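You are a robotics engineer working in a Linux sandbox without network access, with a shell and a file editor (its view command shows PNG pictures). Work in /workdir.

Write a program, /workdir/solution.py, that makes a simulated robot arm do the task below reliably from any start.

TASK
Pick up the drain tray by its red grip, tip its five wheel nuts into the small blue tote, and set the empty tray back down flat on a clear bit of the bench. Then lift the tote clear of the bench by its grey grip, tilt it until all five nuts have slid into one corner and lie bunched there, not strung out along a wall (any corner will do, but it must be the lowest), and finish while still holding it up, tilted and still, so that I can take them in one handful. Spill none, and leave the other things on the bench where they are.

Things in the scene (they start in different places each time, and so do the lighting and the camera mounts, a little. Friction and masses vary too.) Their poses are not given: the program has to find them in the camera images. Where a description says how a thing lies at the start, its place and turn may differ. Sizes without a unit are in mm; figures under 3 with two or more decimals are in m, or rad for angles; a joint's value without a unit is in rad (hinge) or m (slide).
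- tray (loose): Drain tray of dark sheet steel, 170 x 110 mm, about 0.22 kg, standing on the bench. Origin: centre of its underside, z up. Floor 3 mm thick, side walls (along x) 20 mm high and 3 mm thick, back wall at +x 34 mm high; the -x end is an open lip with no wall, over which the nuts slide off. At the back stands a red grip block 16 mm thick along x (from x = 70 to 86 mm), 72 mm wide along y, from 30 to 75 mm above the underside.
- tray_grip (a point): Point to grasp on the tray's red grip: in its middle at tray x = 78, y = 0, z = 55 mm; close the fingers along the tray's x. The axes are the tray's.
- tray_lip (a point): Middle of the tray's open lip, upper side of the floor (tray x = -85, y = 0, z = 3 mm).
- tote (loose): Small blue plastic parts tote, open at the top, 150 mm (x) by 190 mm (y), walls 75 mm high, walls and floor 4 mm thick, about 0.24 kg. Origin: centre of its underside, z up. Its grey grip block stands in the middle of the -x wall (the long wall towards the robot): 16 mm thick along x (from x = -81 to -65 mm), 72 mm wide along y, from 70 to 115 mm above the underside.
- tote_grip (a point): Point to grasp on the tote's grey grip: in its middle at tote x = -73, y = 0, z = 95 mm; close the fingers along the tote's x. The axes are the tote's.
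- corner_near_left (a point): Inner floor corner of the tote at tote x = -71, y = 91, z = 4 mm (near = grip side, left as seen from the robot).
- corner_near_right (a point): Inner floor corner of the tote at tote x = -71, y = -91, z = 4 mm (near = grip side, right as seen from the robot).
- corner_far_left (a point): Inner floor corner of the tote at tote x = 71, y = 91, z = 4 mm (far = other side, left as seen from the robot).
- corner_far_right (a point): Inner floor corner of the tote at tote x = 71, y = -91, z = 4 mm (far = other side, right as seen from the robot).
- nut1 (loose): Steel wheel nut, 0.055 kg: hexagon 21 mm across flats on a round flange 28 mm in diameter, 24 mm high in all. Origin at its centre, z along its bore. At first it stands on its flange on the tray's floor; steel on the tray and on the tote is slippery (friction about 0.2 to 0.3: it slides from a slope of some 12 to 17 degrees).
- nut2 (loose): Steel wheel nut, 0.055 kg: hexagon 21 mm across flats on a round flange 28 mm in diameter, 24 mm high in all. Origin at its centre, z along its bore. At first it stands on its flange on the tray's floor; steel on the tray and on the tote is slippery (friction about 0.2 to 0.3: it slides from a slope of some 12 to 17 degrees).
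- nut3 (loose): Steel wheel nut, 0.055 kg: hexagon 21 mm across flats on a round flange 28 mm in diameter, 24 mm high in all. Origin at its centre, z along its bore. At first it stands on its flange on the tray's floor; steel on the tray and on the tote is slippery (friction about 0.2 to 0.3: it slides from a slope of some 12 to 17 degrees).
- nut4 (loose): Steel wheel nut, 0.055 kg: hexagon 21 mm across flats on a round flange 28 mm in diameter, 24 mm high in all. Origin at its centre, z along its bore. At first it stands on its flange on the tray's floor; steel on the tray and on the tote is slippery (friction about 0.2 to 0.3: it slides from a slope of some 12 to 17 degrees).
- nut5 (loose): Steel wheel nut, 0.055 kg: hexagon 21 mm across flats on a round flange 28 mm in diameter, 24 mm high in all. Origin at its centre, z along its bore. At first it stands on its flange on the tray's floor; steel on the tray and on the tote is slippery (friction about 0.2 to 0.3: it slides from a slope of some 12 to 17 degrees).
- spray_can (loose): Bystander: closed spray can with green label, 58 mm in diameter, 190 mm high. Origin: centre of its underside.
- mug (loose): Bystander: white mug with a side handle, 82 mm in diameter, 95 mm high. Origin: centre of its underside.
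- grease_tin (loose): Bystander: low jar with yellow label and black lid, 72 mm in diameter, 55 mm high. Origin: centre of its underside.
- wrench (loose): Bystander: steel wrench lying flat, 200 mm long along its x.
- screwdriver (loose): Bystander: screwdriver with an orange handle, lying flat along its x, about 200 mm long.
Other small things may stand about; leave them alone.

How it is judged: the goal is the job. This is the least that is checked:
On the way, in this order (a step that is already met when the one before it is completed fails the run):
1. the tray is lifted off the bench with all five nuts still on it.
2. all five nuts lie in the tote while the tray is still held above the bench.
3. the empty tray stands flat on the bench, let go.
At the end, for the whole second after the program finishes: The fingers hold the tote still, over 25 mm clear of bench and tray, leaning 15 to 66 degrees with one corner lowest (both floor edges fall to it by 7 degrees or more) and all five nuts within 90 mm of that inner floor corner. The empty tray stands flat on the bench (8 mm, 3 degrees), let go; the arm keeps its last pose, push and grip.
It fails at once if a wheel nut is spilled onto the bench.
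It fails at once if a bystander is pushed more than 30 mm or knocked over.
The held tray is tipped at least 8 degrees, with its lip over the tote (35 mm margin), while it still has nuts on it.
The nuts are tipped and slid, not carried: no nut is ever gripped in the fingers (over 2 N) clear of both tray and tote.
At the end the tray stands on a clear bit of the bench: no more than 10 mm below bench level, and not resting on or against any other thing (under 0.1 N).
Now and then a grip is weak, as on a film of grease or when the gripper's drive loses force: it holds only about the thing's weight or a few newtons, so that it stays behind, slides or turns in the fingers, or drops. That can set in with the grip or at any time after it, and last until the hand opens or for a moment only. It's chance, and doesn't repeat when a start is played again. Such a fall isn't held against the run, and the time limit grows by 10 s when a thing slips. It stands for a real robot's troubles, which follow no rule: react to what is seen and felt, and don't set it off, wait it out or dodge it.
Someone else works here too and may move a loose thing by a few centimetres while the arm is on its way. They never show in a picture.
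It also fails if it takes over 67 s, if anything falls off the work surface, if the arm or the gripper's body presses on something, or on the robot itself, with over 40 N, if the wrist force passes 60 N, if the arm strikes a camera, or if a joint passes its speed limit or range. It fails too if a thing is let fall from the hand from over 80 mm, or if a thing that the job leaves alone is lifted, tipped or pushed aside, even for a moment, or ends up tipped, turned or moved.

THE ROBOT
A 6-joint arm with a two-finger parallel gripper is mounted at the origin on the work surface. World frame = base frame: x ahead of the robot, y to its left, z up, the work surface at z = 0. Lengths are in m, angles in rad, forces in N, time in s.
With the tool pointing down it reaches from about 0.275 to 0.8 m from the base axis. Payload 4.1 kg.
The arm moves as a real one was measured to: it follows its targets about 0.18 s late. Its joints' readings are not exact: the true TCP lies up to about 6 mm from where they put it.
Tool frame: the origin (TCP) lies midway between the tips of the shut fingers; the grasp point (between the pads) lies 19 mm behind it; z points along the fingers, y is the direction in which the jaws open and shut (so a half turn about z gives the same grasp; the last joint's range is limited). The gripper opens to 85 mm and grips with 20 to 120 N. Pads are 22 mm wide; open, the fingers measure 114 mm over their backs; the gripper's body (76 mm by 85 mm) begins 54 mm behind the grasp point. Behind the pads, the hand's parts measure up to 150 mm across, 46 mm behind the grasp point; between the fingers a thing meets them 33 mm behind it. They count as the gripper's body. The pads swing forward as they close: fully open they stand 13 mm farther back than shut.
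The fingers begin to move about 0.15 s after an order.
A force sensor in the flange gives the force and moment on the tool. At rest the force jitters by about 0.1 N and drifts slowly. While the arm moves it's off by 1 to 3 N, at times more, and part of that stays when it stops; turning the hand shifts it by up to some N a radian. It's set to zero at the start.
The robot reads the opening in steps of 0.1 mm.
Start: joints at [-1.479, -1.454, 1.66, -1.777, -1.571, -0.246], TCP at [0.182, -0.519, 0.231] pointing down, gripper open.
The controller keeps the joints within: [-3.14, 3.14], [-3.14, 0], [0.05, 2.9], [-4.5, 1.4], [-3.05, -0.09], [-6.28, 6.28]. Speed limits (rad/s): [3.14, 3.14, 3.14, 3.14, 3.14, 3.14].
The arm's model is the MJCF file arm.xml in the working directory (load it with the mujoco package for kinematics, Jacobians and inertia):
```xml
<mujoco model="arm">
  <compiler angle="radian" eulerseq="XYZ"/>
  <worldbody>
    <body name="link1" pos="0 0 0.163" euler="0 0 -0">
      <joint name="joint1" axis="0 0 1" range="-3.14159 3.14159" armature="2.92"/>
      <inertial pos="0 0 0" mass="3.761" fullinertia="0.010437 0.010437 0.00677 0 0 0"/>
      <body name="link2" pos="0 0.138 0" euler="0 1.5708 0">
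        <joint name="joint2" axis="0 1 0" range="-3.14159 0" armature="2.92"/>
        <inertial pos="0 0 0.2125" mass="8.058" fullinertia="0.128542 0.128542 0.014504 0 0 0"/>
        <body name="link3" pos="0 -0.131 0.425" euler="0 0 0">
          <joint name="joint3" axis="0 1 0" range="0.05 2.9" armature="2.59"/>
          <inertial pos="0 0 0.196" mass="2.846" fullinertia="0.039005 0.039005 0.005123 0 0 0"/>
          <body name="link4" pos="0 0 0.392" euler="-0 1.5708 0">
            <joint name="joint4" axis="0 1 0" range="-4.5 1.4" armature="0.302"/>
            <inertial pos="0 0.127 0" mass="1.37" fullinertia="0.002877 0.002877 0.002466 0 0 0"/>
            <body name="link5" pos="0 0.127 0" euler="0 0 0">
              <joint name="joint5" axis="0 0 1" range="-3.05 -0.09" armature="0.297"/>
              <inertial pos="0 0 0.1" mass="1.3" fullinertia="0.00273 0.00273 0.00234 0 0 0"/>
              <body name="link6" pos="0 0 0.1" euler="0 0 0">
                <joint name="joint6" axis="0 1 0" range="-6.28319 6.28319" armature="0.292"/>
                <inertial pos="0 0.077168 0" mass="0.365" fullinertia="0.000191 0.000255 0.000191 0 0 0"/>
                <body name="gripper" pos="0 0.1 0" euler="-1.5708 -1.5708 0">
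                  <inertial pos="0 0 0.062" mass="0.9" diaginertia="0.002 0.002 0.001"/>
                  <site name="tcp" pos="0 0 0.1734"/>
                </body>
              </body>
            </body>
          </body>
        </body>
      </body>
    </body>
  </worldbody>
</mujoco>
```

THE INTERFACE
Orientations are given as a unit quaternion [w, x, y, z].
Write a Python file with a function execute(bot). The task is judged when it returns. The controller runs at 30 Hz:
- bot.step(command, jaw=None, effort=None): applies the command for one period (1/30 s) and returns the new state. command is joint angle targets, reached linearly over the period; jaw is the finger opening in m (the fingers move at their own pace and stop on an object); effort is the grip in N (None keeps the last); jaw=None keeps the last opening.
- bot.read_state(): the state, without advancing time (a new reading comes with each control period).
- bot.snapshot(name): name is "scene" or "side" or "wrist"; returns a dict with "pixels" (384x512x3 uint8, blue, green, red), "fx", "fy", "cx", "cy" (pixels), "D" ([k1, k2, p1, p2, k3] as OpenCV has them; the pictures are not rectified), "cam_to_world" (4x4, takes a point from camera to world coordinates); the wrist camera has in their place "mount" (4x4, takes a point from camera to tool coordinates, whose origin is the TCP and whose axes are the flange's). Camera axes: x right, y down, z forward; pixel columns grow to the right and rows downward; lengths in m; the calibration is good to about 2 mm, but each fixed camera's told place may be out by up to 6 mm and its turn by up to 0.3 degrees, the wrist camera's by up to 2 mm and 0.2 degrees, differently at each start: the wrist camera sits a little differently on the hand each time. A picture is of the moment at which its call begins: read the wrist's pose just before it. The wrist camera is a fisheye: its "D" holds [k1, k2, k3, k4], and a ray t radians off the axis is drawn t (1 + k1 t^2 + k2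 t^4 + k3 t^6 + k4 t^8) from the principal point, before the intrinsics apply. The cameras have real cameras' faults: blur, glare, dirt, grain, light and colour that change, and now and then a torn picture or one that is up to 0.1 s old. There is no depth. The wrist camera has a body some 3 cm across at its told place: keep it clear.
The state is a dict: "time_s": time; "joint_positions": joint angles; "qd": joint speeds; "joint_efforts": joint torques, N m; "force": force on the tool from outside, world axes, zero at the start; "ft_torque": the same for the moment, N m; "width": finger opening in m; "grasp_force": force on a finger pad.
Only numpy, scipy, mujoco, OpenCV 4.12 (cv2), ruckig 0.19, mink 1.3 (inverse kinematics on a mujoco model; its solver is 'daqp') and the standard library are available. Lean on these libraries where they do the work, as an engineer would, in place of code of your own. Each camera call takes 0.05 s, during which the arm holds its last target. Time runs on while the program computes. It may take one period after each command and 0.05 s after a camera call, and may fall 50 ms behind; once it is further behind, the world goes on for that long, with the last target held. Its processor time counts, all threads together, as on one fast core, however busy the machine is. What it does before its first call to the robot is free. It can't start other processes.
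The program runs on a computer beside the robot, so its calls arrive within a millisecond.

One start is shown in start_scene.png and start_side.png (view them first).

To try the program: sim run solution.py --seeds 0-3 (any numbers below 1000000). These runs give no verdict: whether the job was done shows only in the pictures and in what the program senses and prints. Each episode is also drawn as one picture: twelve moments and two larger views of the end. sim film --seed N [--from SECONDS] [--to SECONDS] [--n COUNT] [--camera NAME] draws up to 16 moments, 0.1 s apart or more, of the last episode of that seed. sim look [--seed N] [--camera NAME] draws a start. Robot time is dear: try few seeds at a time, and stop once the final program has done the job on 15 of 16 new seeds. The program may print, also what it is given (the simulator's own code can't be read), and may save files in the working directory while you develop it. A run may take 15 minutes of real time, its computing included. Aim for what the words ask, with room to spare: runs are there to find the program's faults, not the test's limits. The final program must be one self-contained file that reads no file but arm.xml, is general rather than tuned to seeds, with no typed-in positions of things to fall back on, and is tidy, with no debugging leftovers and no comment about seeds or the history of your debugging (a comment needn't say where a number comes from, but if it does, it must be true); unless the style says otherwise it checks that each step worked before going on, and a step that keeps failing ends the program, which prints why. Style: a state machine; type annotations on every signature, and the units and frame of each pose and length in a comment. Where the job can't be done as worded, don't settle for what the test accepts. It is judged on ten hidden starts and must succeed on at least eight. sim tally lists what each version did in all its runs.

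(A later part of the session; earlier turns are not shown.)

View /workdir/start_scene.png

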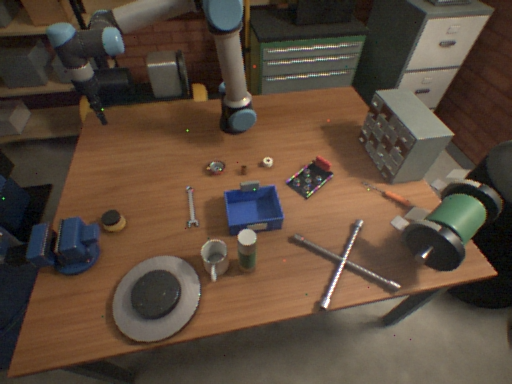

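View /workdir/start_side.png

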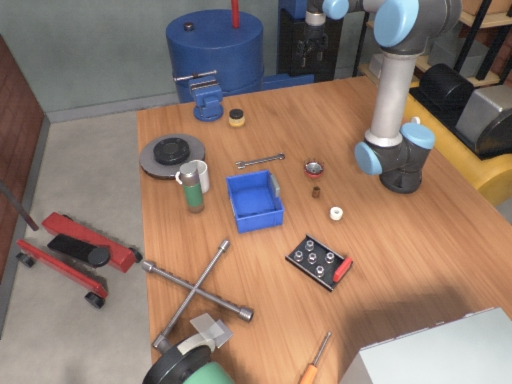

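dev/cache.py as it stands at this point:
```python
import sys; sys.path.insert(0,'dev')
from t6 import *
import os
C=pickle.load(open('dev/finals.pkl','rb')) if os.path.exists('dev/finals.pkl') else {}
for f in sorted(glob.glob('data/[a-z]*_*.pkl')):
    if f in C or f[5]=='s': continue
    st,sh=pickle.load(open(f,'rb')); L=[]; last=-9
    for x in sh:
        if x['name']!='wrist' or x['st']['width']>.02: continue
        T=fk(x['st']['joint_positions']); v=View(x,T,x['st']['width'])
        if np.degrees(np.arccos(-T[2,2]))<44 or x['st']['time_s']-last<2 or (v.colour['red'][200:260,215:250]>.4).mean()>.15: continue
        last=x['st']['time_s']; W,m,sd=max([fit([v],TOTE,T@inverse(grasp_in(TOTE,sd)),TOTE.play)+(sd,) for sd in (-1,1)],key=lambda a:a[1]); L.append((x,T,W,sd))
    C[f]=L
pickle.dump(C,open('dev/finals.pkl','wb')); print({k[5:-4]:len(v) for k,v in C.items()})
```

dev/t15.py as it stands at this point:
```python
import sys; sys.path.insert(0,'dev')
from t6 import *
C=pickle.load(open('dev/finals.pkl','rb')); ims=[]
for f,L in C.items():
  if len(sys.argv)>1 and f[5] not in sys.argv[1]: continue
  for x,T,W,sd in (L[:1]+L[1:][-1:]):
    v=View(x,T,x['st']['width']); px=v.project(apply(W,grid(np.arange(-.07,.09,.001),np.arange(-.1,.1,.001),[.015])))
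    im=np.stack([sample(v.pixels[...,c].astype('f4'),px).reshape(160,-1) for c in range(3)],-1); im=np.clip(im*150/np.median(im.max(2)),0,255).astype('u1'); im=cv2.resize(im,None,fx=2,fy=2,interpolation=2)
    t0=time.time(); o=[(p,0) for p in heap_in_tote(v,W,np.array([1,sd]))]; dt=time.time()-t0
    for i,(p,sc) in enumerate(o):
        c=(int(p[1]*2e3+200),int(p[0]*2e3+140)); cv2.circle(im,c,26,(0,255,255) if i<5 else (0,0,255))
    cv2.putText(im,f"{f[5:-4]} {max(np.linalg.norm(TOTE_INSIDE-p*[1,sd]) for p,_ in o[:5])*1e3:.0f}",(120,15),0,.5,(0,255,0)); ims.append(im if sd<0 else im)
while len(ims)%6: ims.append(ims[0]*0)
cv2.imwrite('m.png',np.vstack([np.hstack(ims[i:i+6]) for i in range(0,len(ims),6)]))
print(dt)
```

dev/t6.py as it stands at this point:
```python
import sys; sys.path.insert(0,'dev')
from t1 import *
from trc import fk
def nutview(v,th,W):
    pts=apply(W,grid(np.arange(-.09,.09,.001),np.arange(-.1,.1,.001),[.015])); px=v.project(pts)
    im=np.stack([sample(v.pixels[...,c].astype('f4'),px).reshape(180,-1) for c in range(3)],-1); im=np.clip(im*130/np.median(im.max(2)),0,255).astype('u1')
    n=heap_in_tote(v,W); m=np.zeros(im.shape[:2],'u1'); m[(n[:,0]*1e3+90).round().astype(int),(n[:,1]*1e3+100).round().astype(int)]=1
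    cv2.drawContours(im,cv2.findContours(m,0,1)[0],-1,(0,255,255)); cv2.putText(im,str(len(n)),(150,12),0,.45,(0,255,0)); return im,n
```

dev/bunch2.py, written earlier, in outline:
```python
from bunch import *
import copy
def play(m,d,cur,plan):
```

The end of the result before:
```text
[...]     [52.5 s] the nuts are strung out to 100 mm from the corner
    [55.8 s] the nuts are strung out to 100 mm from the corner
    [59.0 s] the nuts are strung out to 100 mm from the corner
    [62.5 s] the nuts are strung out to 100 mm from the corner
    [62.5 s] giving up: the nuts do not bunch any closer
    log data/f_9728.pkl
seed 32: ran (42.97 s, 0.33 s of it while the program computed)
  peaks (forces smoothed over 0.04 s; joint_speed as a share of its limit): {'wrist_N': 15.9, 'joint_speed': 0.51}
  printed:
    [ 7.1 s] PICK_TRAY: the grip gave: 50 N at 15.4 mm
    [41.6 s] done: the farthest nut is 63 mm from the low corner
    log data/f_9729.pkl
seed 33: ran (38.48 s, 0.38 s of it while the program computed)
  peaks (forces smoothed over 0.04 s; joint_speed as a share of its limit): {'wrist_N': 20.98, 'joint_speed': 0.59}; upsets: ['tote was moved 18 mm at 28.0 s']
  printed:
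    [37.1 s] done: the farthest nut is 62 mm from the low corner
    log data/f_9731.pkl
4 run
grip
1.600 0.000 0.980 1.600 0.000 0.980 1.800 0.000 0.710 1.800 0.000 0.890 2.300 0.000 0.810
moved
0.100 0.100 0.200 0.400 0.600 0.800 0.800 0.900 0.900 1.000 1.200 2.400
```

```bash
cd /workdir; python dev/cache.py >/dev/null; python dev/t15.py f; cp m.png m2.png; cat > dev/t19.py <<'E'
import sys; sys.path.insert(0,'dev')
from t6 import *
st,sh=pickle.load(open('data/f_9728.pkl','rb')); V=[View(x,fk(x['st']['joint_positions']),.085) for x in sh[:5]]
for g in search(V[:2],TRAY,WORKSPACE,np.arange(-np.pi,np.pi,.1745)):
    A,m=fit(V[:2],TRAY,g); print(s(g),s(A),m,[fit([v],TRAY,g)[1] for v in V[:2]])
T=locate(V[2:5],TRAY); print(s(T),fit(V[2:5],TRAY,T)[1],fit(V[:2],TRAY,T)[1])
cv2.imwrite('m.png',np.vstack([np.hstack([v.pixels for v in (V[0],V[1],V[4])]),np.hstack([cv2.applyColorMap((v.colour['steel']*255).astype('u1'),cv2.COLORMAP_TURBO) for v in (V[0],V[1],V[4])])]))
E
python dev/t19.py
```

View /workdir/m2.png

View /workdir/m.png

```text
0.13103818893432617
(492.0,176.0,0.0|99.9,0.0) (490.6,178.3,1.9|102.5,0.0) 0.5862068965517241 [0.94, 0.4642857142857143]
(468.0,184.0,0.0|60.0,0.0) (471.9,184.6,8.2|60.0,0.0) 0.25588235294117645 [0.6533333333333333, 0.1282051282051282]
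(484.0,328.0,0.0|-90.0,0.0) (447.6,321.8,4.1|-71.3,0.0) 0.2628398791540785 [0.3772455089820359, 0.14130434782608695]
(500.2,179.1,0.0|102.9,0.0) 0.692156862745098 0.5739130434782609
```

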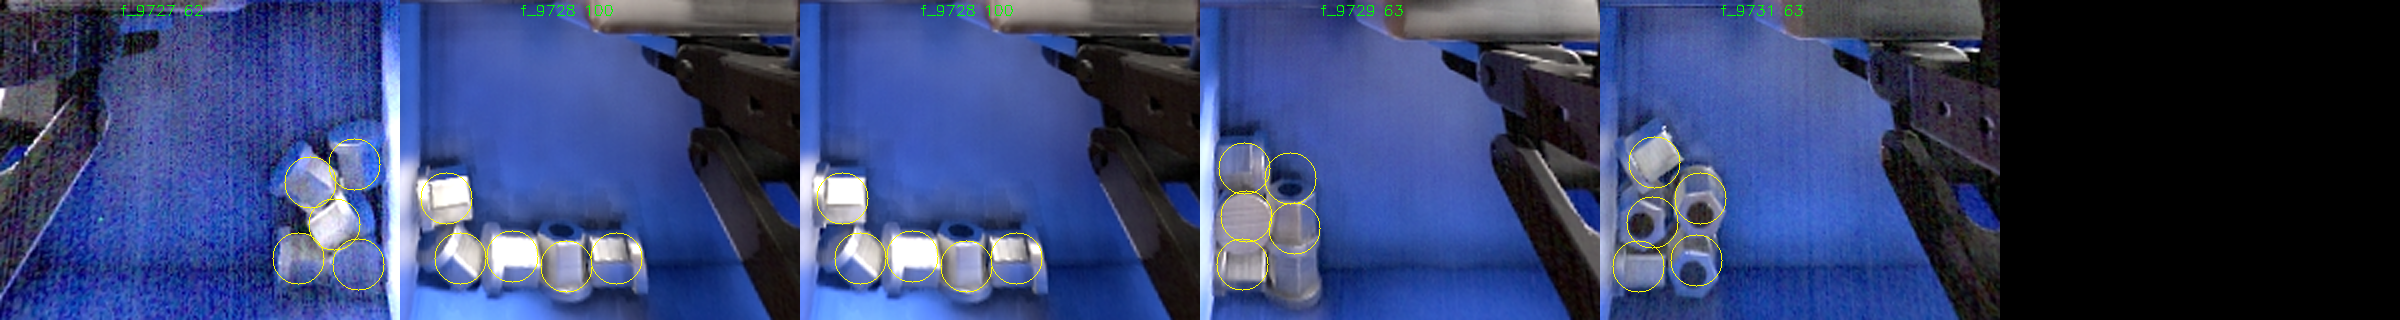

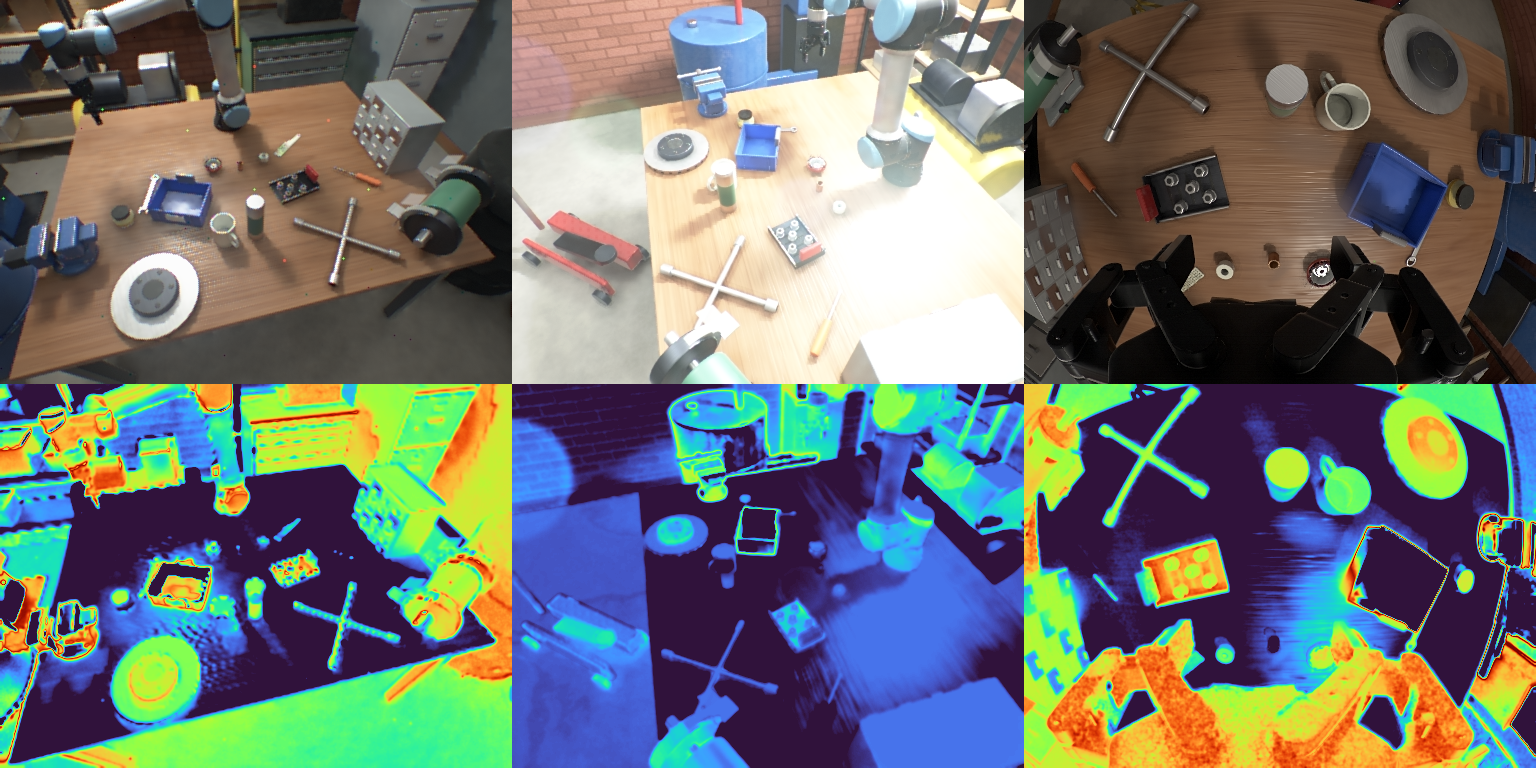

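```bash
cd /workdir/dev; cat > bunch3.py <<'E'
from bunch2 import *
import pickle,os,itertools
def make(seed):
    r=np.random.default_rng(seed); mu=r.uniform(.2,.32); m=model(mu); d=mujoco.MjData(m)
    for i in range(5): d.qpos[7*i:7*i+3]=[1+i,0,0]
    for i in r.permutation(5):
        d.qpos[7*i:7*i+3]=[[-.03,.03,0,-.03,.03][i]+r.normal()*.005,-.035,.08]
        d.qpos[7*i+3:7*i+7]=R.from_euler('x',-r.uniform(.3,.7)).as_quat(scalar_first=True)
        d.qvel[6*i:6*i+6]=[0,r.uniform(.1,.45),-.1,-r.uniform(1,8),0,0]; mujoco.mj_step(m,d,100)
    mujoco.mj_step(m,d,200)
    cur,P=play(m,d,np.zeros(2),[(35,r.choice([15,25,65,75]),1.5),(47,45,1)]); D=np.linalg.norm(P,axis=1); p=P[D.argmax()]
    if D.max()>.085: return mu,d.qpos.copy(),abs(p[1])>abs(p[0]),D.max()
def test(a):
    (mu,q,yw,_),plan=a; m=model(mu); d=mujoco.MjData(m); d.qpos[:]=q; cur=vec(47,45); pl=[]; c=cur
    for l,b in list(plan)+[(47,45)]:
        b=b if yw else 90-b; v=vec(l,b); pl.append((l,b,.35+np.linalg.norm(v-c)/1.0)); c=v
    P=play(m,d,cur,pl)[1]; return np.linalg.norm(P,axis=1).max(),sum(x[2] for x in pl)
if __name__=='__main__':
  with Pool(4) as p:
    if not os.path.exists('strung.pkl'): pickle.dump([x for x in p.map(make,range(220)) if x],open('strung.pkl','wb'))
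    S=pickle.load(open('strung.pkl','rb')); S=[x for x in S if x[2]][:int(sys.argv[1])]+[x for x in S if not x[2]][:int(sys.argv[1])]; yw=np.array([x[2] for x in S]); print(yw.sum(),(~yw).sum())
    for plan in eval(sys.argv[2]):
        o=np.array(p.map(test,[(x,plan) for x in S])); x=o[:,0]*1e3
        print(plan,f'T{o[0,1]:.1f} ok80 y {(x[yw]<80).mean():.2f} x {(x[~yw]<80).mean():.2f} ok88 {(x<88).mean():.2f} max {x.max():.0f}',flush=True)
E
time python bunch3.py 14 "[[(50,88)],[(60,98)]]+[[(l,b),(47,c)] for l,b in ((30,180),(30,150),(38,125),(28,215)) for c in (10,22,34)]+[[(l,b)] for l,b in ((25,180),(30,180),(25,150),(30,135),(45,112),(22,225))]"
```

```text
14 14
[(50, 88)] T1.9 ok80 y 0.36 x 0.21 ok88 0.43 max 98
[(60, 98)] T2.4 ok80 y 0.71 x 0.43 ok88 0.64 max 97
[(30, 180), (47, 10)] T4.1 ok80 y 0.71 x 0.36 ok88 0.61 max 102
[(30, 180), (47, 22)] T3.9 ok80 y 0.79 x 0.50 ok88 0.79 max 92
[(30, 180), (47, 34)] T3.7 ok80 y 0.57 x 0.21 ok88 0.61 max 117
[(30, 150), (47, 10)] T3.9 ok80 y 0.79 x 0.64 ok88 0.86 max 92
[(30, 150), (47, 22)] T3.7 ok80 y 0.50 x 0.29 ok88 0.54 max 107
[(30, 150), (47, 34)] T3.4 ok80 y 0.43 x 0.00 ok88 0.43 max 118
[(38, 125), (47, 10)] T3.8 ok80 y 0.00 x 0.00 ok88 0.21 max 120
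[(38, 125), (47, 22)] T3.5 ok80 y 0.00 x 0.00 ok88 0.14 max 117
[(38, 125), (47, 34)] T3.2 ok80 y 0.00 x 0.00 ok88 0.18 max 118
[(28, 215), (47, 10)] T4.1 ok80 y 0.00 x 0.14 ok88 0.18 max 122
[(28, 215), (47, 22)] T4.0 ok80 y 0.00 x 0.29 ok88 0.25 max 119
[(28, 215), (47, 34)] T3.8 ok80 y 0.29 x 0.79 ok88 0.75 max 113
[(25, 180)] T3.0 ok80 y 0.36 x 0.00 ok88 0.29 max 117
[(30, 180)] T3.2 ok80 y 0.29 x 0.07 ok88 0.36 max 118
[(25, 150)] T2.7 ok80 y 0.07 x 0.00 ok88 0.18 max 119
[(30, 135)] T2.6 ok80 y 0.00 x 0.14 ok88 0.21 max 117
[(45, 112)] T2.5 ok80 y 0.50 x 0.36 ok88 0.50 max 116
[(22, 225)] T3.1 ok80 y 0.86 x 0.93 ok88 0.89 max 96

real	3m25.193s
user	11m55.927s
sys	0m0.413s
```

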